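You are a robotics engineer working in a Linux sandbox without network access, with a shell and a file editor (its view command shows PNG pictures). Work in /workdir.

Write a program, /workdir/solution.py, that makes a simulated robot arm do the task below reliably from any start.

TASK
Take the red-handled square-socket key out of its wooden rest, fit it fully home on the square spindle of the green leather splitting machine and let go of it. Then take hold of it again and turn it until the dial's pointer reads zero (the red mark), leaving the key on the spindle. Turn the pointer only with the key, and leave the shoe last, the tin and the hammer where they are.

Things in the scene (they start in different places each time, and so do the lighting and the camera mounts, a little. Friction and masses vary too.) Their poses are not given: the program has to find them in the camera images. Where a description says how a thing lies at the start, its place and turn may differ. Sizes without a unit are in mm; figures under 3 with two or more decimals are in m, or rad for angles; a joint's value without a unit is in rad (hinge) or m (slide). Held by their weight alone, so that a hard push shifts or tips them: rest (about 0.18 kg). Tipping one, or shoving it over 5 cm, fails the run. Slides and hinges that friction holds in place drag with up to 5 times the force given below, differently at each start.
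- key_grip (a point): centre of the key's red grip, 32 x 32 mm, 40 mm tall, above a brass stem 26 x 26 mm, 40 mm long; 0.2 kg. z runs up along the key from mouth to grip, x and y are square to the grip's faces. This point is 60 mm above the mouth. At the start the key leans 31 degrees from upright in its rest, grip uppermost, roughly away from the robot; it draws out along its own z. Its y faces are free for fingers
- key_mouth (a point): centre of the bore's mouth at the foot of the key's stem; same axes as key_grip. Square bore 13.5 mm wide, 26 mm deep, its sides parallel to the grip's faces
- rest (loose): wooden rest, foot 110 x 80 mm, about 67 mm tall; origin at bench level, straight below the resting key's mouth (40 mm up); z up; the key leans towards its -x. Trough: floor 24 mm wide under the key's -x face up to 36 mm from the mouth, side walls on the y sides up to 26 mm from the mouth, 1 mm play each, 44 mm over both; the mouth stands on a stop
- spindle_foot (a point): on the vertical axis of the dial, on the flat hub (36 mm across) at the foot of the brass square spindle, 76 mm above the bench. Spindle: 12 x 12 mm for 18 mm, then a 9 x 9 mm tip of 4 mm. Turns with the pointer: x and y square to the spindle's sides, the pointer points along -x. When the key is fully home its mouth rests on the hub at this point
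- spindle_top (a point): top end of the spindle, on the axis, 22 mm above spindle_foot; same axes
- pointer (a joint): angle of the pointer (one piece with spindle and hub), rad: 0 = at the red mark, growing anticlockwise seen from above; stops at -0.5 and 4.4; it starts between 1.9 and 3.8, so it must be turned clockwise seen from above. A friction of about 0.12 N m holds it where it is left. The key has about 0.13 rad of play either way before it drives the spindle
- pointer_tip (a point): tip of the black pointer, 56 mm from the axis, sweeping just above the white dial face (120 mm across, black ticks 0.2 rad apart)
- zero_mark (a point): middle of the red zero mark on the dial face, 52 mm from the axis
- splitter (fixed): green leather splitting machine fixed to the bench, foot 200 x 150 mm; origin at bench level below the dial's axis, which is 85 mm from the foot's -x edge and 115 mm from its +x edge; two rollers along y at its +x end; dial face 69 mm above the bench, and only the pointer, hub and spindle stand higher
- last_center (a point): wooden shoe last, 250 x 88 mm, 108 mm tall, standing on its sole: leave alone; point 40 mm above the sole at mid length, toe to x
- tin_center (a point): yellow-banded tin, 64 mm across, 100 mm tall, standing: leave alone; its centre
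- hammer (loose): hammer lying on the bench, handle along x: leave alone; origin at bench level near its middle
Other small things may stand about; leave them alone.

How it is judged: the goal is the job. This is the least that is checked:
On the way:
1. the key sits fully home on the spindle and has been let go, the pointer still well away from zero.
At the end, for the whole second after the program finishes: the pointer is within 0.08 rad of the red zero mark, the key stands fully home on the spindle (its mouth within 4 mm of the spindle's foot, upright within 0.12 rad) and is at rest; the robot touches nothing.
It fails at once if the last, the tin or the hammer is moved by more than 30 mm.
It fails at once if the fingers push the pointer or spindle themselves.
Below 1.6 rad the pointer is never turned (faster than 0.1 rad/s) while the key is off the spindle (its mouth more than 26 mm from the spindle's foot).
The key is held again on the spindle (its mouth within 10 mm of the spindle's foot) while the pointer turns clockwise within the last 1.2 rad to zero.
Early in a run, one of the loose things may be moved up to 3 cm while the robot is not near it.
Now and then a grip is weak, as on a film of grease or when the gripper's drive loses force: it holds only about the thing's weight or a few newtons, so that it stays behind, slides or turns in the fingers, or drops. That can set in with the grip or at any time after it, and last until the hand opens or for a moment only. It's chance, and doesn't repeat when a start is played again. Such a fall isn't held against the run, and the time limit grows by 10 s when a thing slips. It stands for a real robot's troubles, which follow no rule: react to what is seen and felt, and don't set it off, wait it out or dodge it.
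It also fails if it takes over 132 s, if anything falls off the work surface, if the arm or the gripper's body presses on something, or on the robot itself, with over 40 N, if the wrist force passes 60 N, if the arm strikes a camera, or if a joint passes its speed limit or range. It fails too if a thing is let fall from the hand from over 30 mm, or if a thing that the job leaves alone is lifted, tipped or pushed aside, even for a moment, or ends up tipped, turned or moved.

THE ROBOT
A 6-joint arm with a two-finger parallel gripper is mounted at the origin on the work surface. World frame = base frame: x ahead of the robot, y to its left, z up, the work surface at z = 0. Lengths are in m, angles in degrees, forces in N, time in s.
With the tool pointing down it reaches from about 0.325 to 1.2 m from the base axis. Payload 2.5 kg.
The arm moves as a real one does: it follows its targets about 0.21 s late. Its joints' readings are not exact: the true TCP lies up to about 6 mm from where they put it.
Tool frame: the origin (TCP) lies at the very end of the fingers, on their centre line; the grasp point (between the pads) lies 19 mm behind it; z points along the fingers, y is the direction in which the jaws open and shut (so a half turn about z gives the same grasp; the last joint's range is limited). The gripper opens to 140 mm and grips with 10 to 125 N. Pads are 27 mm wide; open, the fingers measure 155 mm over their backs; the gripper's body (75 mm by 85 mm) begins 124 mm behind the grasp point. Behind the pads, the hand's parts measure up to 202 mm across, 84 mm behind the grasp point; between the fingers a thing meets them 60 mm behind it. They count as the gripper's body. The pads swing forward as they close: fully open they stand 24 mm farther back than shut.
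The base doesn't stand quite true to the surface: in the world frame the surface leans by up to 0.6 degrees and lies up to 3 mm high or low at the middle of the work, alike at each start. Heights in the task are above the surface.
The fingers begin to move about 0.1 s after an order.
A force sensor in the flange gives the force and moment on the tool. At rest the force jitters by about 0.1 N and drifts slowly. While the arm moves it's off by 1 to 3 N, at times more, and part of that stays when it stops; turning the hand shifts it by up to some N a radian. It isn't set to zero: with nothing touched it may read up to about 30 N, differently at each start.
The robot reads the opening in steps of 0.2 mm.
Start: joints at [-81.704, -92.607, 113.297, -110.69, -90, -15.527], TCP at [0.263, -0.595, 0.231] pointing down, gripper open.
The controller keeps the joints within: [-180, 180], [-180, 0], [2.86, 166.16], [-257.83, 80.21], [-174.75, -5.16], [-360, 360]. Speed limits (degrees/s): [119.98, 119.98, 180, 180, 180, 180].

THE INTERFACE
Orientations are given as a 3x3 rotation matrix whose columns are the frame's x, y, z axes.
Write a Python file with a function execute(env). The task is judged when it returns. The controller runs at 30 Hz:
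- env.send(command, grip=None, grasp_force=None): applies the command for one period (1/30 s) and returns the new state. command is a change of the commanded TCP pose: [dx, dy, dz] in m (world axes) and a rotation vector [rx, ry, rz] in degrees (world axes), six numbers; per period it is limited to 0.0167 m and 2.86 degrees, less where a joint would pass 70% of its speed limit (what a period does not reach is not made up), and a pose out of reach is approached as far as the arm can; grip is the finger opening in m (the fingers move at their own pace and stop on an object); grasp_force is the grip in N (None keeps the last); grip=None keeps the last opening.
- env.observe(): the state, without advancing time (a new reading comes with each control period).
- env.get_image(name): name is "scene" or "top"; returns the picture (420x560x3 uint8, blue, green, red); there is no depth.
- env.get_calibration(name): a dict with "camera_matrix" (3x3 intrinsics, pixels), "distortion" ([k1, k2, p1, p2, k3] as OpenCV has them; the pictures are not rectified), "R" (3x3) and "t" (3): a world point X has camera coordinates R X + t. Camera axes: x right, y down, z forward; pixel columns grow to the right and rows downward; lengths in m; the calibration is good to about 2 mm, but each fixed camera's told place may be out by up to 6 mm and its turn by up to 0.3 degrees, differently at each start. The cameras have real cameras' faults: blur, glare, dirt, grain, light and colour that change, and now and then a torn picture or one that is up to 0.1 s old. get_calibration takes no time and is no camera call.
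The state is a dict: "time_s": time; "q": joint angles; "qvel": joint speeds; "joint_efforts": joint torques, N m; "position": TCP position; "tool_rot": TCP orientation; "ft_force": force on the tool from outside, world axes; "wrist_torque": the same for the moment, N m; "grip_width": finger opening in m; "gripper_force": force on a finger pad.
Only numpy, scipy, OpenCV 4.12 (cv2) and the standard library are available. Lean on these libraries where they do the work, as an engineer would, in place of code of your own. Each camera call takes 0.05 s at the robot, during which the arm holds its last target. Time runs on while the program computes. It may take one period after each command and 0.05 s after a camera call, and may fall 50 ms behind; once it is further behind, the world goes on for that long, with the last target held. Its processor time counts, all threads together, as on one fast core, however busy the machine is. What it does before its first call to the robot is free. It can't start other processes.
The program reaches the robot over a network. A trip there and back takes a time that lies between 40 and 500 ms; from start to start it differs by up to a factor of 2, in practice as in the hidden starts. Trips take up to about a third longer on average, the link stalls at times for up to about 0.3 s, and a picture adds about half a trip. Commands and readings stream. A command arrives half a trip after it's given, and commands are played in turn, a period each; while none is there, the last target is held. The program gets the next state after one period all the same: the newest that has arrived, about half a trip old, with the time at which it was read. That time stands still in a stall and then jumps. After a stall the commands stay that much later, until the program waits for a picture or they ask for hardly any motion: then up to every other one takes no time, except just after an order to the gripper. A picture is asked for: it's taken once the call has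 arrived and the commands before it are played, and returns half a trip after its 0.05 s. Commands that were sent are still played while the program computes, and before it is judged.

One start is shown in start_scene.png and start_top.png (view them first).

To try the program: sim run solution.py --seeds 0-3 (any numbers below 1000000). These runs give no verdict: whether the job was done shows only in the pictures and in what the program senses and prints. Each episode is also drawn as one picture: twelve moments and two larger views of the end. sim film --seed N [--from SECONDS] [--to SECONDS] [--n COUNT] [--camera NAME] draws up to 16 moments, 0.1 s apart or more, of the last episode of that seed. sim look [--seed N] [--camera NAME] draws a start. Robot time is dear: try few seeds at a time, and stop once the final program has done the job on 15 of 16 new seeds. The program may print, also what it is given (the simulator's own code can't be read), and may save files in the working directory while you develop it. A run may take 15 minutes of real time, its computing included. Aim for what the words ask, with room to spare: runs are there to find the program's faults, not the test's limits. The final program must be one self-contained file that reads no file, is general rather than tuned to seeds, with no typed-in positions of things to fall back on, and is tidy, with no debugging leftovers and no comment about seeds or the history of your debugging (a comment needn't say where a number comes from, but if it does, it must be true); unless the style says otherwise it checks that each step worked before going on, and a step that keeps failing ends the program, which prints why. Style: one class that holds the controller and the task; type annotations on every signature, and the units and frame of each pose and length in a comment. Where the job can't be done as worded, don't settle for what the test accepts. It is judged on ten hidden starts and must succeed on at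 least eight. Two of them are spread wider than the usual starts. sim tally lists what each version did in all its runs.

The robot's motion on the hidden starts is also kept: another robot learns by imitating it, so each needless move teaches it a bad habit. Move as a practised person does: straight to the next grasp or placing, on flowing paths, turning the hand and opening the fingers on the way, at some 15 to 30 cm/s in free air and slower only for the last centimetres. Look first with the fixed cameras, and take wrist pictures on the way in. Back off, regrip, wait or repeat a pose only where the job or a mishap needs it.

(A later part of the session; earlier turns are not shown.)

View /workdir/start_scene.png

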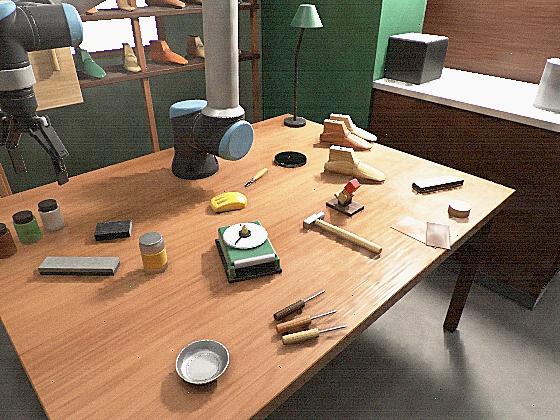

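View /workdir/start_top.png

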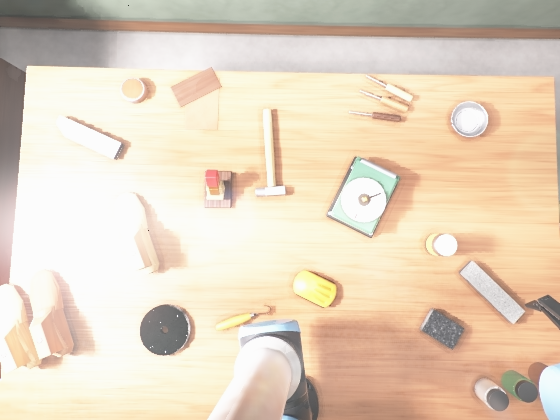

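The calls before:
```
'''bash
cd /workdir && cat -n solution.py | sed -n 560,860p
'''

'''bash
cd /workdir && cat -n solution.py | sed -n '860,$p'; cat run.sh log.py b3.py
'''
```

```text
   560	    guesses, costs = scored
   561	    best = 0 if costs[0] < costs.min() + 1.0 else costs.argmin()
   562	    steps = [0.0012] * 3 + [0.03] * 2 + [0.0012] * 2 + [0.7] * 2
   563	    spread = [0.02] * 3 + [0.1 if best else 0.01, 0.02] + [0.006] * 2 + [0.3] * 2
   564	    found, quality = fit(views, model, guesses[best], steps, [0, 1, 2, 5], spread, backdrops, tie=5)
   565	    # The pads allow no real roll: it only takes up the views' disagreement, so keep the mouth and drop it.
   566	    mouth = place(poses(found)[0], MOUTH)
   567	    found[4] = 0
   568	    found[:3] += mouth - place(poses(found)[0], MOUTH)
   569	    return *poses(found), quality
   570	
   571	
   572	# ---------------------------------------------------------------- the robot and its task
   573	
   574	class KeyTask:
   575	    """The controller and the steps of the task. A step that keeps failing raises RuntimeError."""
   576	
   577	    def __init__(self, env: Any) -> None:
   578	        self.env = env
   579	        self.state: dict[str, Any] = env.observe()
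   580	        self.cameras: dict[str, Camera] = {name: dict(env.get_calibration(name)) for name in ("top", "scene")}
   581	        self.backdrops: dict[str, Array] = {}  # pictures of the bench without the arm over it
   582	        self.offset = np.zeros(3)        # m, world: where the cameras see the hand, less where the joints put it
   583	        self.target = self.hand()        # commanded hand pose, world as the cameras see it
   584	        self.start = self.target.copy()  # a hand pose that hides nothing
   585	        self.origin = np.zeros(3)        # m, world: the splitter's origin
   586	        self.zero_yaw = 0.0              # world yaw of the spindle's frame when the pointer reads zero
   587	        self.rotor_yaw = 0.0             # world yaw of the spindle's frame as last seen
   588	        self.rest_place: Array | None = None  # m, world: the scene camera's x, y for the grip, if last seen in the rest
   589	        self.grip_force = SOFT_GRIP      # N
   590	        self.unloaded = self.state       # readings with nothing touched
   591	        self.backlash = PLAY + 0.10      # rad the hand turns, play and wind-up, before the pointer does
   592	        self.blocked = False             # the fingers met something beside the fallen key's grip
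   593	        self.grasp = np.eye(4)           # hand pose in the key's frame
   594	
   595	    # ---- controller
   596	
   597	    def hand(self) -> Array:
   598	        """The measured hand pose."""
   599	        result = pose(self.state["position"] + self.offset)
   600	        result[:3, :3] = self.state["tool_rot"]
   601	        return result
   602	
   603	    def last_joint(self, hand: Array) -> float:
   604	        """About the last joint's angle (rad) once the hand has gone to this pose."""
   605	        return np.radians(self.state["q"][5]) + wrist_turn(self.hand(), hand)
   606	
   607	    def holding(self) -> bool:
   608	        """Whether the shut fingers stand as far apart as on the key's grip, which the pads sink into a little."""
   609	        return GRIP_WIDTH - 0.006 < self.state["grip_width"] < GRIP_WIDTH + 0.002
   610	
   611	    def step(self, target: Array, opening: float | None = None) -> None:
   612	        """Command a hand pose, and a finger opening (m), for one period."""
   613	        change = np.r_[target[:3, 3] - self.target[:3, 3], np.degrees(turn_between(self.target, target))]
   614	        self.state = self.env.send(change, grip=opening, grasp_force=self.grip_force)
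   615	        self.target = target
   616	
   617	    def wait(self, seconds: float, opening: float | None = None) -> None:
   618	        for _ in range(round(seconds / PERIOD)):
   619	            self.step(self.target, opening)
   620	
   621	    def path(self, stops: Sequence[tuple[Array, float]]) -> Iterator[Array]:
   622	        """Hand poses, one a period, along straight legs (pose, speed in m/s) with rounded corners."""
   623	        first, last, legs, clock = self.target, self.target, [], 0.0
   624	        for stop, speed in stops:
   625	            shift, turn = stop[:3, 3] - last[:3, 3], turn_between(last, stop)
   626	            duration = max(np.linalg.norm(shift) / speed, np.linalg.norm(turn) / TURN_SPEED,
   627	                           np.linalg.norm(place(stop, WRIST) - place(last, WRIST)) / 0.34,
   628	                           abs(wrist_turn(last, stop)) / 1.35, RAMP)
   629	            legs.append((clock, duration, shift, turn))
   630	            last, clock = stop, clock + duration
   631	        for time in np.arange(PERIOD, clock + RAMP + PERIOD, PERIOD):
   632	            now = first.copy()
   633	            for begin, duration, shift, turn in legs:
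   634	                share = progress(time - begin, duration)
   635	                now[:3, 3] += share * shift
   636	                now[:3, :3] = pose(turn=share * turn)[:3, :3] @ now[:3, :3]
   637	            yield now
   638	
   639	    def move(self, *stops: tuple[Array, float], opening: float | None = None) -> None:
   640	        for now in self.path(stops):
   641	            self.step(now, opening)
   642	
   643	    def carry(self, *stops: tuple[Array, float]) -> bool:
   644	        """Move with the key; brakes and says False if it leaves the fingers."""
   645	        for now in self.path(stops):
   646	            shift = now[:3, 3] - self.target[:3, 3]
   647	            self.step(now)
   648	            if self.state["grip_width"] < GRIP_WIDTH - 0.010:
   649	                for share in np.linspace(1, 0, 8):
   650	                    self.step(pose(share * shift) @ self.target)
   651	                return False
   652	        return True
   653	
   654	    def creep(self, distance: float) -> bool:
   655	        """Advance along the fingers by a distance (m), never far ahead of the readings; False on touching anything."""
   656	        first, free = self.target, self.state["ft_force"]
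   657	        for _ in range(round(15 / PERIOD)):
   658	            if np.linalg.norm(self.state["ft_force"] - free) > 7:
   659	                break
   660	            gone = (self.hand()[:3, 3] - first[:3, 3]) @ first[:3, 2]
   661	            if gone > distance - 0.0015:
   662	                return True
   663	            self.step(first @ pose((0, 0, min(distance, gone + 0.0025))))
   664	        return False
   665	
   666	    def round_base(self, goal: Array) -> list[tuple[Array, float]]:
   667	        """Legs to a hand pose, bent outwards if the straight line passes too near the arm's base."""
   668	        line = np.linspace(self.target[:3, 3], goal[:3, 3], 21)
   669	        radii = np.hypot(line[:, 0], line[:, 1])
   670	        nearest = radii.argmin()
   671	        if radii[nearest] > 0.36 or not 2 < nearest < 18:
   672	            return [(goal, FAST)]
   673	        via = pose(line[nearest] * (0.40 / radii[nearest], 0.40 / radii[nearest], 1),
   674	                   turn_between(self.target, goal) * nearest / 20) @ pose(-self.target[:3, 3]) @ self.target
   675	        return [(via, FAST), (goal, FAST)]
   676	
   677	    def load(self) -> Array:
   678	        """Force (N, world) on the fingers since they were last free. Across the hand it is taken from
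   679	        the moment, whose reading drifts less as the hand turns."""
   680	        along, lever = self.state["tool_rot"][:, 2], 0.39  # m
   681	        force, moment = (self.state[name] - self.unloaded[name] for name in ("ft_force", "wrist_torque"))
   682	        return np.cross(moment, along) / lever + along * (along @ force)
   683	
   684	    def unstrained(self) -> Array:
   685	        """Where (m, world) the hand would be about free of its load."""
   686	        return self.hand()[:3, 3] + np.array([6e-5, 6e-5, 2e-5]) * self.load()
   687	
   688	    def close(self) -> bool:
   689	        """Shut the fingers firmly; says whether they hold the key."""
   690	        self.grip_force = FIRM_GRIP
   691	        for _ in range(round(1.5 / PERIOD)):
   692	            self.step(self.target, 0.0)
   693	            if (self.holding() and self.state["gripper_force"] > 5) or self.state["grip_width"] < 0.020:
   694	                break
   695	        return self.holding()
   696	
   697	    def centre_jaws(self) -> None:
   698	        """Shut the fingers softly on a key that cannot move, giving way to the finger that touches first."""
   699	        self.grip_force = SOFT_GRIP
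   700	        for time in np.arange(0, 3, PERIOD):
   701	            target, width = self.target.copy(), self.state["grip_width"]
   702	            if width > 0.050:
   703	                self.unloaded = self.state
   704	            elif self.state["gripper_force"] > 0.5:
   705	                jaws = target[:3, 1]
   706	                push = self.load() @ jaws
   707	                if abs(push) < 5 and width < GRIP_WIDTH + (0.002 if time < 2 else 0.010):
   708	                    break
   709	                gap = max(0.0, width - GRIP_WIDTH) * np.clip(push / 12, -1, 1) ** 3
   710	                target[:3, 3] += 0.3 * (self.unstrained() + jaws * gap / 2 - target[:3, 3])
   711	            elif width < 0.020:
   712	                break
   713	            self.step(target, max(0.0, 0.054 - 0.045 * time))
   714	        for self.grip_force in np.linspace(SOFT_GRIP, FIRM_GRIP, 5):
   715	            self.step(self.target, 0.0)
   716	
   717	    def look(self, *names: str) -> Views:
   718	        """Pictures from these cameras, or from both."""
   719	        views = {}
   720	        for name in names or self.cameras:
   721	            picture = self.env.get_image(name)
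   722	            # The scene camera sharpens its pictures; a little blur removes the halos.
   723	            views[name] = self.cameras[name], cv2.GaussianBlur(picture, (0, 0), 0.6) if name == "scene" else picture
   724	        self.state = self.env.observe()
   725	        return views
   726	
   727	    # ---- what is known of the splitter
   728	
   729	    def pointer(self) -> float:
   730	        """The pointer's angle (rad, anticlockwise from the red mark) as last seen."""
   731	        return (self.rotor_yaw - self.zero_yaw + 1) % (2 * np.pi) - 1
   732	
   733	    def key_on_spindle(self, yaw: float, lift: float = 0.0) -> Array:
   734	        """Pose of the upright key of this yaw (world), its mouth a height (m) above the hub."""
   735	        return pose(self.origin + (0, 0, HUB_HEIGHT + GRIP_HEIGHT + lift), (0, 0, yaw))
   736	
   737	    def is_home(self, key: Array) -> bool:
   738	        miss = place(key, MOUTH) - self.origin - (0, 0, HUB_HEIGHT)
   739	        return bool(np.linalg.norm(miss) < 0.006 and key[2, 2] > np.cos(0.15))
   740	
   741	    # ---- looking
   742	
   743	    def survey(self) -> Array:
   744	        """Find the splitter, make the cameras agree on its dial, and return the resting key's pose."""
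   745	        for _ in range(TRIES):
   746	            views = self.look()
   747	            places, self.zero_yaw, self.rotor_yaw, quality = find_splitter(views)
   748	            if quality < 0.75 or not 1.6 < self.pointer() < 4.2:
   749	                continue
   750	            dial = triangulate(views, places, DIAL_HEIGHT)
   751	            self.origin = dial - (0, 0, DIAL_HEIGHT)
   752	            for name, (camera, picture) in views.items():
   753	                error = across_sight(camera, dial) @ (np.append(places[name], DIAL_HEIGHT) - dial)
   754	                camera["t"] = camera["t"] + camera["R"] @ error
   755	                self.backdrops[name] = picture
   756	            key = self.see_resting_key(views, grid_peak(red_map(views, self.origin[2] + RESTING_HEIGHT)))
   757	            if key is not None:
   758	                return key
   759	        raise RuntimeError("the cameras do not show the splitter and the key clearly")
   760	
   761	    def see_resting_key(self, views: Views, near: Array) -> Array | None:
   762	        """Pose of the key if it is in its rest near this place (x, y in m, world)."""
   763	        height = self.origin[2] + RESTING_HEIGHT
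   764	        places, yaw, quality = find_resting_key(views, near, height, np.pi + np.arange(-1.5, 1.51, 0.125))
   765	        if quality < 0.5 or np.linalg.norm(places["top"] - places["scene"]) > 0.018:
   766	            return None
   767	        self.rest_place = places["scene"]
   768	        return resting_key(triangulate(views, places, height), yaw)
   769	
   770	    def follow_rest(self, key: Array) -> Array:
   771	        """The resting key's pose, updated if the rest has been moved since it was seen."""
   772	        yaw_before = np.arctan2(key[1, 0], key[0, 0])
   773	        height, yaws = self.origin[2] + RESTING_HEIGHT, yaw_before + np.linspace(-0.4, 0.4, 7)
   774	        for _ in range(2):
   775	            places, yaw, quality = find_resting_key(self.look("scene"), self.rest_place, height, yaws)
   776	            shift = places["scene"] - self.rest_place
   777	            if np.linalg.norm(shift) < 0.004 and np.cos(yaw - yaw_before) > np.cos(0.12):
   778	                break
   779	            if quality > 0.6:
   780	                self.rest_place = places["scene"]
   781	                return resting_key(key[:3, 3] + np.append(shift, 0), yaw)
   782	        return key
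   783	
   784	    def see_held_key(self) -> Array | None:
   785	        """Measure the key's pose, and with it the grasp and the hand's offset."""
   786	        for _ in range(2):
   787	            views = self.look()
   788	            hand = self.hand()
   789	            found = find_held_key(views, self.backdrops, hand @ np.linalg.inv(self.grasp), hand)
   790	            if found is not None and found[2] > 0.8:
   791	                key, self.target, _ = found
   792	                self.offset = self.offset + self.target[:3, 3] - hand[:3, 3]
   793	                self.grasp = np.linalg.inv(key) @ self.target
   794	                return key
   795	        return None
   796	
   797	    def read_pointer(self, views: Views) -> bool:
   798	        """Read the pointer anew; False if it is hidden."""
   799	        yaw, contrast = darkest_spoke(views, dict.fromkeys(views, self.origin))
   800	        if contrast > 15:
   801	            self.rotor_yaw = yaw
   802	        return contrast > 15
   803	
   804	    def see_seated_key(self) -> Array | None:
   805	        """Read the pointer, and return the key's pose if it stands home on the spindle."""
   806	        for _ in range(2):
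   807	            views = self.look()
   808	            found = find_loose_key(views, self.backdrops, self.key_on_spindle(0)[:3, 3], [0])
   809	            if found is not None and found[1] > 0.7 and self.is_home(found[0]) and self.read_pointer(views):
   810	                return found[0]
   811	        return None
   812	
   813	    def withdraw(self, points: Sequence[Array], margin: float) -> None:
   814	        """Open, rise, and go the least way that frees the lines of sight to points (m, world) by a margin (m)."""
   815	        raised = pose((0, 0, max(0.0, 0.19 - self.target[2, 3]))) @ self.target
   816	        upright = pose(raised[:3, 3], np.cross(raised[:3, 2], (0, 0, -1))) @ pose(-raised[:3, 3]) @ raised
   817	        options = (pose((distance * np.cos(angle), distance * np.sin(angle), 0.02)) @ upright
   818	                   for distance in np.arange(0.06, 0.55, 0.04) for angle in np.arange(0, 6.2, np.pi / 6))
   819	
   820	        def frees(hand: Array) -> bool:
   821	            links = arm_links(hand)
   822	            return (links is not None and np.hypot(*hand[:2, 3]) > 0.38
   823	                    and all(sight_clearance(links, camera, point) > margin
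   824	                            for camera in self.cameras.values() for point in points))
   825	
   826	        goal = next(filter(frees, options), self.start)
   827	        self.wait(0.3, OPENING)
   828	        self.move((raised, 0.18), (goal, FAST))
   829	
   830	    def search_key(self, near: Array) -> Array:
   831	        """After a mishap near a point (m, world): clear the view, read the pointer anew, return the key's pose."""
   832	        self.withdraw([np.append(near[:2], 0.03), self.origin + (0, 0, HUB_HEIGHT)], 0.08)
   833	        rest, self.rest_place = self.rest_place, None
   834	        for attempt in range(TRIES):
   835	            if attempt == 1:
   836	                self.move(*self.round_base(self.start))
   837	            views = self.look()
   838	            heights = self.origin[2] + np.arange(0.016, 0.17, 0.015)
   839	            maps = [red_map(views, height) for height in heights]
   840	            level = int(np.argmax([layer.max() for layer in maps]))
   841	            grip = np.append(grid_peak(maps[level]), heights[level])
   842	            key = None
   843	            if rest is not None and np.linalg.norm(grip - (*rest, self.origin[2] + RESTING_HEIGHT)) < 0.022:
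   844	                key = self.see_resting_key(views, grip[:2])
   845	            if key is None:
   846	                found = find_loose_key(views, self.backdrops, grip, np.radians([90, 60, 30, 0, 120, 180]))
   847	                key = found[0] if found is not None and found[1] > 0.7 else None
   848	            if key is not None and (self.read_pointer(views) or not self.is_home(key)):
   849	                return key
   850	        raise RuntimeError("the key is nowhere to be seen")
   851	
   852	    # ---- handling the key
   853	
   854	    def plan_grasp(self, key: Array) -> Array:
   855	        """The hand pose (key frame) that is most upright while at an angle to the key's axis."""
   856	        options = []
   857	        for quarter in range(4):
   858	            for tilt in np.radians([36, 55]):
   859	                for flip in (0, np.pi):
   860	                    grasp = (pose(turn=(0, 0, quarter * np.pi / 2)) @ pose(turn=(0, np.pi + tilt, 0))
```

```text
   860	                    grasp = (pose(turn=(0, 0, quarter * np.pi / 2)) @ pose(turn=(0, np.pi + tilt, 0))
   861	                             @ pose((0, 0, PAD_DEPTH), (0, 0, flip)))
   862	                    hand = key @ grasp
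   863	                    lowest = hand[2, 3] - 0.0135 * abs(hand[2, 0]) - self.origin[2]  # m above the bench
   864	                    floor = key[2, 3] - self.origin[2] - 0.009 if abs(key[2, 2]) < 0.5 else 0.007
   865	                    grasp = grasp @ pose((0, 0, -max(0.0, floor - lowest) / max(-hand[2, 2], 0.5)))
   866	                    if arm_links(key @ grasp) is not None:
   867	                        wound = abs(self.last_joint(hand) + 0.7)  # leave the last joint room for the turn to come
   868	                        options.append((hand[2, 2] + 3 * abs(hand[2, 1]) + 0.02 * wound, grasp))
   869	        _, grasp = min(options, key=lambda option: option[0], default=(0, None))
   870	        if grasp is None or (key @ grasp)[2, 2] > -0.5:
   871	            raise RuntimeError("the key lies so that the hand cannot take it by its grip")
   872	        return grasp
   873	
   874	    def view_clearance(self, key: Array) -> float:
   875	        """Gap (m) between the arm and the lines of sight to the held key at this pose."""
   876	        links = arm_links(key @ self.grasp)
   877	        if links is None:
   878	            return -np.inf
   879	        return min(sight_clearance(links, camera, key[:3, 3]) for camera in self.cameras.values())
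   880	
   881	    def plan_fit(self) -> list[float]:
   882	        """The yaws (world) at which the arm can fit the held key, best first: in plain view, for little turning."""
   883	        merits = {}
   884	        for yaw in self.rotor_yaw + np.arange(4) * np.pi / 2:
   885	            key = self.key_on_spindle(yaw, SPINDLE_HEIGHT + HOVER)
   886	            hand = key @ self.grasp
   887	            arms = arm_links(hand), arm_links(self.key_on_spindle(yaw) @ self.grasp)
   888	            last_joint = self.last_joint(hand)  # the regrip can wind it back a quarter turn
   889	            in_range = -LAST_JOINT_RANGE < last_joint < LAST_JOINT_RANGE + np.pi / 2 - self.pointer()
   890	            if in_range and all(links is not None and self_clearance(links) > 0.025 for links in arms):
   891	                sight = (key[:3, 3] - eye(self.cameras["scene"]))[:2]
   892	                side_on = abs(hand[:2, 1] @ sight) / np.linalg.norm(sight)  # a swing between the pads shows side-on
   893	                merits[yaw] = (min(self.view_clearance(key), 0.03) + 0.012 * side_on
   894	                               - 0.006 * np.linalg.norm(turn_between(self.target, hand)))
   895	        if not merits:
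   896	            raise RuntimeError("the arm cannot bring the key to the spindle")
   897	        return sorted(merits, key=merits.get, reverse=True)
   898	
   899	    def pick_from_rest(self, key: Array) -> Array | None:
   900	        """Take the key, last seen at this pose; returns the hand pose that draws it out, or None if the grip failed."""
   901	        self.grasp = self.plan_grasp(key)
   902	        self.move(*self.round_base(pose((0, 0, 0.085)) @ key @ self.grasp), opening=OPENING)
   903	        key = self.follow_rest(key)
   904	        hand = key @ self.grasp
   905	        self.move((hand @ pose((0, 0, -0.045)), 0.16), (hand, NEAR))
   906	        self.wait(0.1)
   907	        self.grasp = pose(turn=(0, EXTRA_LEAN, 0)) @ self.grasp
   908	        return pose(0.07 * key[:3, 2]) @ hand if self.close() else None
   909	
   910	    def pick_up(self, key: Array) -> Array | None:
   911	        """Take the fallen key at this pose; returns the hand pose that lifts it clear, or None if the grip failed."""
   912	        self.grasp = pose((0, 0, -0.012 * self.blocked)) @ self.plan_grasp(key)
   913	        hand = key @ self.grasp
   914	        ready = hand @ pose((0, 0, -0.040))
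   915	        self.move(*self.round_base(pose((0, 0, 0.07)) @ ready), (ready, NEAR), opening=NARROW_OPENING)
   916	        self.wait(2 * SETTLE)
   917	        if not self.creep(0.040):
   918	            self.move((ready, NEAR))
   919	            if self.blocked:
   920	                raise RuntimeError("the key has fallen where the fingers cannot get beside it")
   921	            self.blocked = True
   922	            return None
   923	        self.blocked = False
   924	        return pose((0, 0, max(0.04, 0.17 - key[2, 3]))) @ hand if self.close() else None
   925	
   926	    def mount(self, clear: Array) -> bool:
   927	        """Carry the key, by way of this hand pose, to the spindle and fit it home; False if it left the hand."""
   928	        legs, yaws, measured = [(clear, 0.12)], self.plan_fit(), False
   929	        for attempt in range(TRIES + 2):
   930	            hover = self.key_on_spindle(yaws[0], SPINDLE_HEIGHT + HOVER)
   931	            if not self.carry(*legs, (hover @ self.grasp, FAST)):
   932	                return False
   933	            self.wait(SETTLE)
   934	            legs = []
   935	            if not measured or self.view_clearance(hover) > 0.01:
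   936	                key = self.see_held_key()
   937	                if not self.holding():
   938	                    return False
   939	                if key is None and not measured:
   940	                    print("The key is not seen clearly in the hand; trying another side.")
   941	                    yaws = yaws[1:] + yaws[:1]
   942	                    continue
   943	                measured = True
   944	                if key is not None and np.linalg.norm(turn_between(key, hover)) > 0.1:
   945	                    print("The key has swung in the fingers; setting it upright.")
   946	                    yaws = self.plan_fit()
   947	                    continue
   948	            if self.insert(yaws[0]):
   949	                return True
   950	            key = self.see_held_key() if self.holding() else None
   951	            if not self.holding():
   952	                return False
   953	            if key is not None and self.is_home(key):
   954	                return True
   955	            print("The key did not go home; lifting it to try again.")
   956	            legs = [(pose((0, 0, 0.03)) @ self.target, 0.06)]
   957	            if attempt >= 1:
   958	                yaws = yaws[1:] + yaws[:1]
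   959	        raise RuntimeError("the key will not go onto the spindle")
   960	
   961	    def insert(self, yaw: float) -> bool:
   962	        """Lower the measured key onto the spindle at this yaw (world), feeling for the bore if it catches."""
   963	        home = self.key_on_spindle(yaw) @ self.grasp
   964	        unloaded = self.state["ft_force"]
   965	        height = SPINDLE_HEIGHT + 0.003  # m above the hub: the mouth as commanded
   966	        self.move((pose((0, 0, height)) @ home, 0.06))
   967	        side, centre, freed = np.zeros((3, 2))  # m, world, from the axis: command, search's centre, where it came free
   968	        ledge, searched = np.inf, 0.0           # m above the hub at which it is caught; s of search there
   969	        pressed: list[float] = []               # m above the hub: measured heights while in contact
   970	        for _ in range(round(20 / PERIOD)):
   971	            force = self.state["ft_force"] - unloaded
   972	            at = self.hand()[:3, 3] - home[:3, 3]  # m, world: the mouth from the spindle's foot
   973	            if not self.holding() or at[2] < -0.005:
   974	                return False
   975	            entered = at[2] < SHOULDER_HEIGHT - 0.0035
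   976	            if force[2] < 3.5:
   977	                if pressed and searched > 0.2:
   978	                    freed = at[:2] + 0.0006 * (at[:2] - centre) / (np.linalg.norm(at[:2] - centre) + 1e-4)
   979	                pressed = []
   980	                freed = freed + self.give_way(force, 2.5)
   981	                aim = freed
   982	                if entered and height > 0.003:
   983	                    height = max(height - 0.025 * PERIOD, 0.003)
   984	                else:
   985	                    height = min(height, max(height - TOUCH * PERIOD, at[2] - 0.0021))
   986	            else:
   987	                # A target just under the measured height presses lightly, however late the readings are.
   988	                height = at[2] - 0.0008
   989	                pressed.append(at[2])
   990	                if at[2] < 0.006:
   991	                    if len(pressed) >= 10 and np.ptp(pressed[-10:]) < 0.0003:
   992	                        self.offset[:2] -= side
   993	                        self.target = pose((*-side, 0)) @ self.target
   994	                        return True
   995	                    aim = side
   996	                else:
   997	                    if at[2] < ledge - 0.0025:
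   998	                        ledge, searched, centre = at[2], 0.0, side
   999	                    searched += PERIOD
  1000	                    angle = np.sqrt(70 * max(0.0, searched - 0.2))  # a spiral of 1.1 mm pitch, run at 6 mm/s
  1001	                    radius = 0.0011 * angle / (2 * np.pi)
  1002	                    if radius > 0.0035:
  1003	                        return False
  1004	                    centre = centre + self.give_way(force, 3 + 0.4 * force[2])
  1005	                    aim = centre + radius * np.array([np.cos(angle), np.sin(angle)])
  1006	            side = side + 0.6 * (aim - side)
  1007	            self.step(pose((*side, height)) @ home)
  1008	        return False
  1009	
  1010	    @staticmethod
  1011	    def give_way(force: Array, allowed: float) -> Array:
  1012	        """Sideways shift (x, y in m, world) for one period that eases a force (N, world) above an allowed size (N)."""
  1013	        size = np.linalg.norm(force[:2])
  1014	        return 0.00015 * PERIOD * force[:2] * max(0.0, size - allowed) / max(size, 1e-6)
  1015	
  1016	    def regrip(self, key: Array) -> bool:
  1017	        """Let go of the seated key, at this pose, if it is held, and take it from straight above."""
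  1018	        across = key[:3, np.abs(key[2, :2]).argmin()]
  1019	        options = [self.key_on_spindle(np.arctan2(across[1], across[0]) + quarter * np.pi / 2)
  1020	                   @ pose(turn=(0, np.pi, 0)) @ pose((0, 0, PAD_DEPTH - 0.002)) for quarter in range(4)]
  1021	
  1022	        def effort(hand: Array) -> float:
  1023	            beyond = max(0.0, abs(self.last_joint(hand) + self.pointer()) - LAST_JOINT_RANGE)
  1024	            return float(np.linalg.norm(turn_between(self.target, hand))) + 10 * beyond
  1025	
  1026	        if self.holding():
  1027	            # The jaws have centred the hand along their own axis only: crosswise, they feel the other error.
  1028	            hand = min((hand for hand in options if abs(hand[:3, 1] @ self.target[:3, 1]) < 0.7), key=effort)
  1029	            self.wait(0.25, OPENING)
  1030	            self.move((hand, NEAR))
  1031	        else:
  1032	            hand = min(options, key=effort)
  1033	            self.move((pose((0, 0, 0.06)) @ hand, FAST), (hand, NEAR), opening=OPENING)
  1034	        self.wait(0.1)
  1035	        self.centre_jaws()
  1036	        return self.close()
  1037	
  1038	    def turn(self) -> bool:
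  1039	        """Turn the held key until the pointer should read zero, ending clockwise; False if the grip gives."""
  1040	        hand, shift = self.target, np.zeros(3)  # the shift (m, world) is how far the hand has given way
  1041	        askew = (np.arctan2(hand[1, 0], hand[0, 0]) - self.rotor_yaw + np.pi / 4) % (np.pi / 2) - np.pi / 4
  1042	        to_zero = self.pointer() + askew  # hand angles are clockwise from its first pose
  1043	        back = to_zero - self.backlash - 0.15 if self.pointer() < 0 else 0.0
  1044	        back_time = max(-back / TURN_SPEED, RAMP)
  1045	        begin = back_time + RAMP if back else 0.0
  1046	        duration = max((to_zero + self.backlash - back) / TURN_SPEED, RAMP)
  1047	        moments, sums = np.zeros((2, 2), complex), np.zeros(2, complex)
  1048	        torques: list[tuple[float, float]] = []  # angle, N m
  1049	        for time in np.arange(PERIOD, begin + duration + RAMP + SETTLE, PERIOD):
  1050	            if not self.holding():
  1051	                return False
  1052	            done = turn_between(self.hand(), hand)[2]
  1053	            if 0.33 < done < 0.9 and self.pointer() > 1:
  1054	                torques.append((done, self.state["wrist_torque"][2] - self.unloaded["wrist_torque"][2]))
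  1055	            elif len(torques) > 5 and np.ptp(np.array(torques)[:, 0]) > 0.2:
  1056	                friction = np.polyfit(*np.transpose(torques), 1)[1]  # the slope is the sensor's drift
  1057	                self.backlash += 0.2 * (PLAY + WIND_UP[0] + WIND_UP[1] * np.clip(friction, 0.1, 0.6) - self.backlash)
  1058	            # A hand that grips off its axis has to circle as it turns. The circle (complex x + iy, m, world)
  1059	            # is fitted on the way, so that the late readings do not hold the hand back.
  1060	            free = self.unstrained() - hand[:3, 3]
  1061	            terms = np.array([1, np.exp(-1j * done)])
  1062	            moments = 0.95 * moments + np.outer(terms.conj(), terms)
  1063	            sums = 0.95 * sums + terms.conj() * complex(*free[:2])
  1064	            centre, radius = np.linalg.solve(moments + np.diag([0, 0.7]), sums)
  1065	            forth = to_zero + self.backlash - back
  1066	            angle = back * progress(time, back_time) + forth * progress(time - begin, duration)
  1067	            aim = centre + radius * np.exp(-1j * angle)
  1068	            shift += 0.3 * (np.array([aim.real, aim.imag, free[2] - 5e-5]) - shift)
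  1069	            self.step(pose(shift) @ hand @ pose(turn=(0, 0, angle)))
  1070	        self.offset[:2] -= (centre.real, centre.imag)
  1071	        self.target = pose((-centre.real, -centre.imag, 0)) @ self.target
  1072	        return True
  1073	
  1074	    def run(self) -> None:
  1075	        """Do the task, taking it up again wherever a mishap has left the key."""
  1076	        key = self.survey()
  1077	        for _ in range(TRIES + 2):
  1078	            if not self.is_home(key):
  1079	                clear = self.pick_up(key) if self.rest_place is None else self.pick_from_rest(key)
  1080	                if clear is None or not self.mount(clear):
  1081	                    print("The key is not in the hand; looking for it.")
  1082	                    key = self.search_key(self.target[:3, 3])
  1083	                    continue
  1084	                key = self.target @ np.linalg.inv(self.grasp)
  1085	            turned = self.regrip(key) and self.turn()
  1086	            pointer = place(pose(self.origin, (0, 0, self.zero_yaw)), np.array([-0.03 * turned, 0, HUB_HEIGHT]))
  1087	            self.withdraw([pointer], 0.05 if turned else 0.07)
  1088	            key = self.see_seated_key()
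  1089	            if key is None:
  1090	                print("The key is not seen home on the spindle; looking for it.")
  1091	                key = self.search_key(self.origin)
  1092	            if self.is_home(key) and abs(self.pointer()) < ZERO_TOLERANCE:
  1093	                print(f"Done: the key is home and the pointer reads {self.pointer():.3f} rad.")
  1094	                return
  1095	            print(f"The pointer reads {self.pointer():.3f} rad; going on.")
  1096	            if turned and abs(self.pointer()) < 0.2:
  1097	                self.backlash = float(np.clip(self.backlash + 0.8 * self.pointer(), PLAY, PLAY + 0.2))
  1098	        raise RuntimeError("the key could not be fitted and turned to zero")
  1099	
  1100	
  1101	def execute(env: Any) -> None:
  1102	    cv2.setNumThreads(1)
  1103	    try:
  1104	        KeyTask(env).run()
  1105	    except RuntimeError as error:
  1106	        print(f"Stopped: {error}.")
#!/bin/bash
f=$1; shift
for a in "$@"; do s=${a%%:*}; d=None; [[ $a == *:* ]] && d=${a##*:}; (cat $f log.py; echo "SEED=$s; DROP=$d") > dev.py; sim run dev.py --seeds $s 2>&1 | grep -v '^1 run\|printed:' | sed 's/(forces.*limit)//'; done; rm dev.py

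# ---- dev logging wrapper
import pickle as _pk
class _Log:
    def __init__(s,env): s.e=env;s.S=[];s.I=[];s.cal={n:env.get_calibration(n) for n in('top','scene')}
    def send(s,c,grip=None,grasp_force=None):
        st=s.e.send(c,grip=grip,grasp_force=grasp_force);s.S.append((np.array(c,float),grip,dict(st)));return st
    def observe(s): return s.e.observe()
    def get_calibration(s,n): return s.e.get_calibration(n)
    def get_image(s,n):
        im=s.e.get_image(n);s.I.append((n,im,dict(s.e.observe()),len(s.S)));return im
_ex=execute
NOTES={}
def execute(env):
    L=_Log(env)
    try:_ex(L)
    finally:_pk.dump(dict(S=L.S,I=L.I,cal=L.cal,N=NOTES),open(f'/workdir/data/r{SEED}.pkl','wb'))
np.set_printoptions(suppress=True,linewidth=200,precision=2)
import copy as _cp
def _wrap(name):
    f=getattr(KeyTask,name)
    def g(self,*a,**k):
        i0,j0=len(self.env.S),len(self.env.I);pre={x:_cp.deepcopy(v) for x,v in vars(self).items() if x not in('env','backdrops')}
        e=dict(name=name,i0=i0,j0=j0,pre=pre,a=[x for x in a if not isinstance(x,dict)]);NOTES.setdefault('ev',[]).append(e)
        r=f(self,*a,**k)
        e.update(i1=len(self.env.S),j1=len(self.env.I),r=r,post={x:_cp.deepcopy(v) for x,v in vars(self).items() if x not in('env','backdrops')})
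        return r
    setattr(KeyTask,name,g)
for _n in('survey','follow_rest','see_held_key','insert','turn','regrip','close','read_pointer','see_seated_key','search_key','pick_from_rest','pick_up','withdraw'):
    if hasattr(KeyTask,_n):_wrap(_n)
import os as _os
DROP=None
_send=_Log.send
def _s2(s,c,grip=None,grasp_force=None):
    if DROP is not None:
        P=[e for e in NOTES.get('ev',[]) if e['name']=='pick_from_rest' and 'i1' in e]
        if P:
            k=len(s.S)-P[0]['i1']-DROP
            if 0<=k<26: grip=.05
            elif k==26 and grip is None: grip=0.
    return _send(s,c,grip,grasp_force)
_Log.send=_s2
import sys,types,pickle,glob,os,time,hashlib
from b2 import *
if not os.path.exists('cases.pkl') or sys.argv[1]=='new':
    C=[];seen=set()
    for c in cases(sorted(glob.glob('data/r*.pkl'))+sorted(glob.glob('old*/r*.pkl'))):
        k=tuple(c['true'].round(6))
        if k not in seen: seen.add(k);c.pop('D');c.pop('ev');C.append(c)
    pickle.dump(C,open('cases.pkl','wb'));print(len(C));sys.exit()
C=pickle.load(open('cases.pkl','rb'));src=open('solution.py').read();cv2.setNumThreads(1)
for a in sys.argv[1:]:
    if '=>' in a:
        x,y=a.split('=>');assert x in src,x;src=src.replace(x,y)
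M=types.ModuleType('m');exec(src,M.__dict__);E=[];P=[];t=time.time()
for c in C:
    K,Hd,q=M.find_held_key(c['V'],c['ref'],c['K0']@pose(turn=(0,0 if c.get('sag') else -.05,0)),c['T']);E.append((place(K,np.array([0,0,-.06]))-c['true'])@c['R']*1000);P.append(turn_between(c['K0'],K)@c['R'])
    if '-v' in sys.argv:print(c['f'].ljust(13),E[-1],P[-1]*1000,'%.2f'%q,'az %.0f'%np.degrees(np.arctan2(c['R'][1,0],c['R'][0,0])),c['P']['origin'][:2]*1000)
E=np.array(E);m=abs(E[:,:2]).max(1)
print(sys.argv[1:],'\n    mean',E.mean(0),'rms',np.sqrt((E**2).mean(0)),'max-norm mean %.2f'%m.mean(),'<1.3:',(m<1.3).sum(),'>2.6:',(m>2.6).sum(),'/',len(m),'pitch %.3f+-%.3f'%(np.median(np.array(P)[:,1]),np.std(np.array(P)[:,1])),'%.2fs'%((time.time()-t)/len(C)))
```

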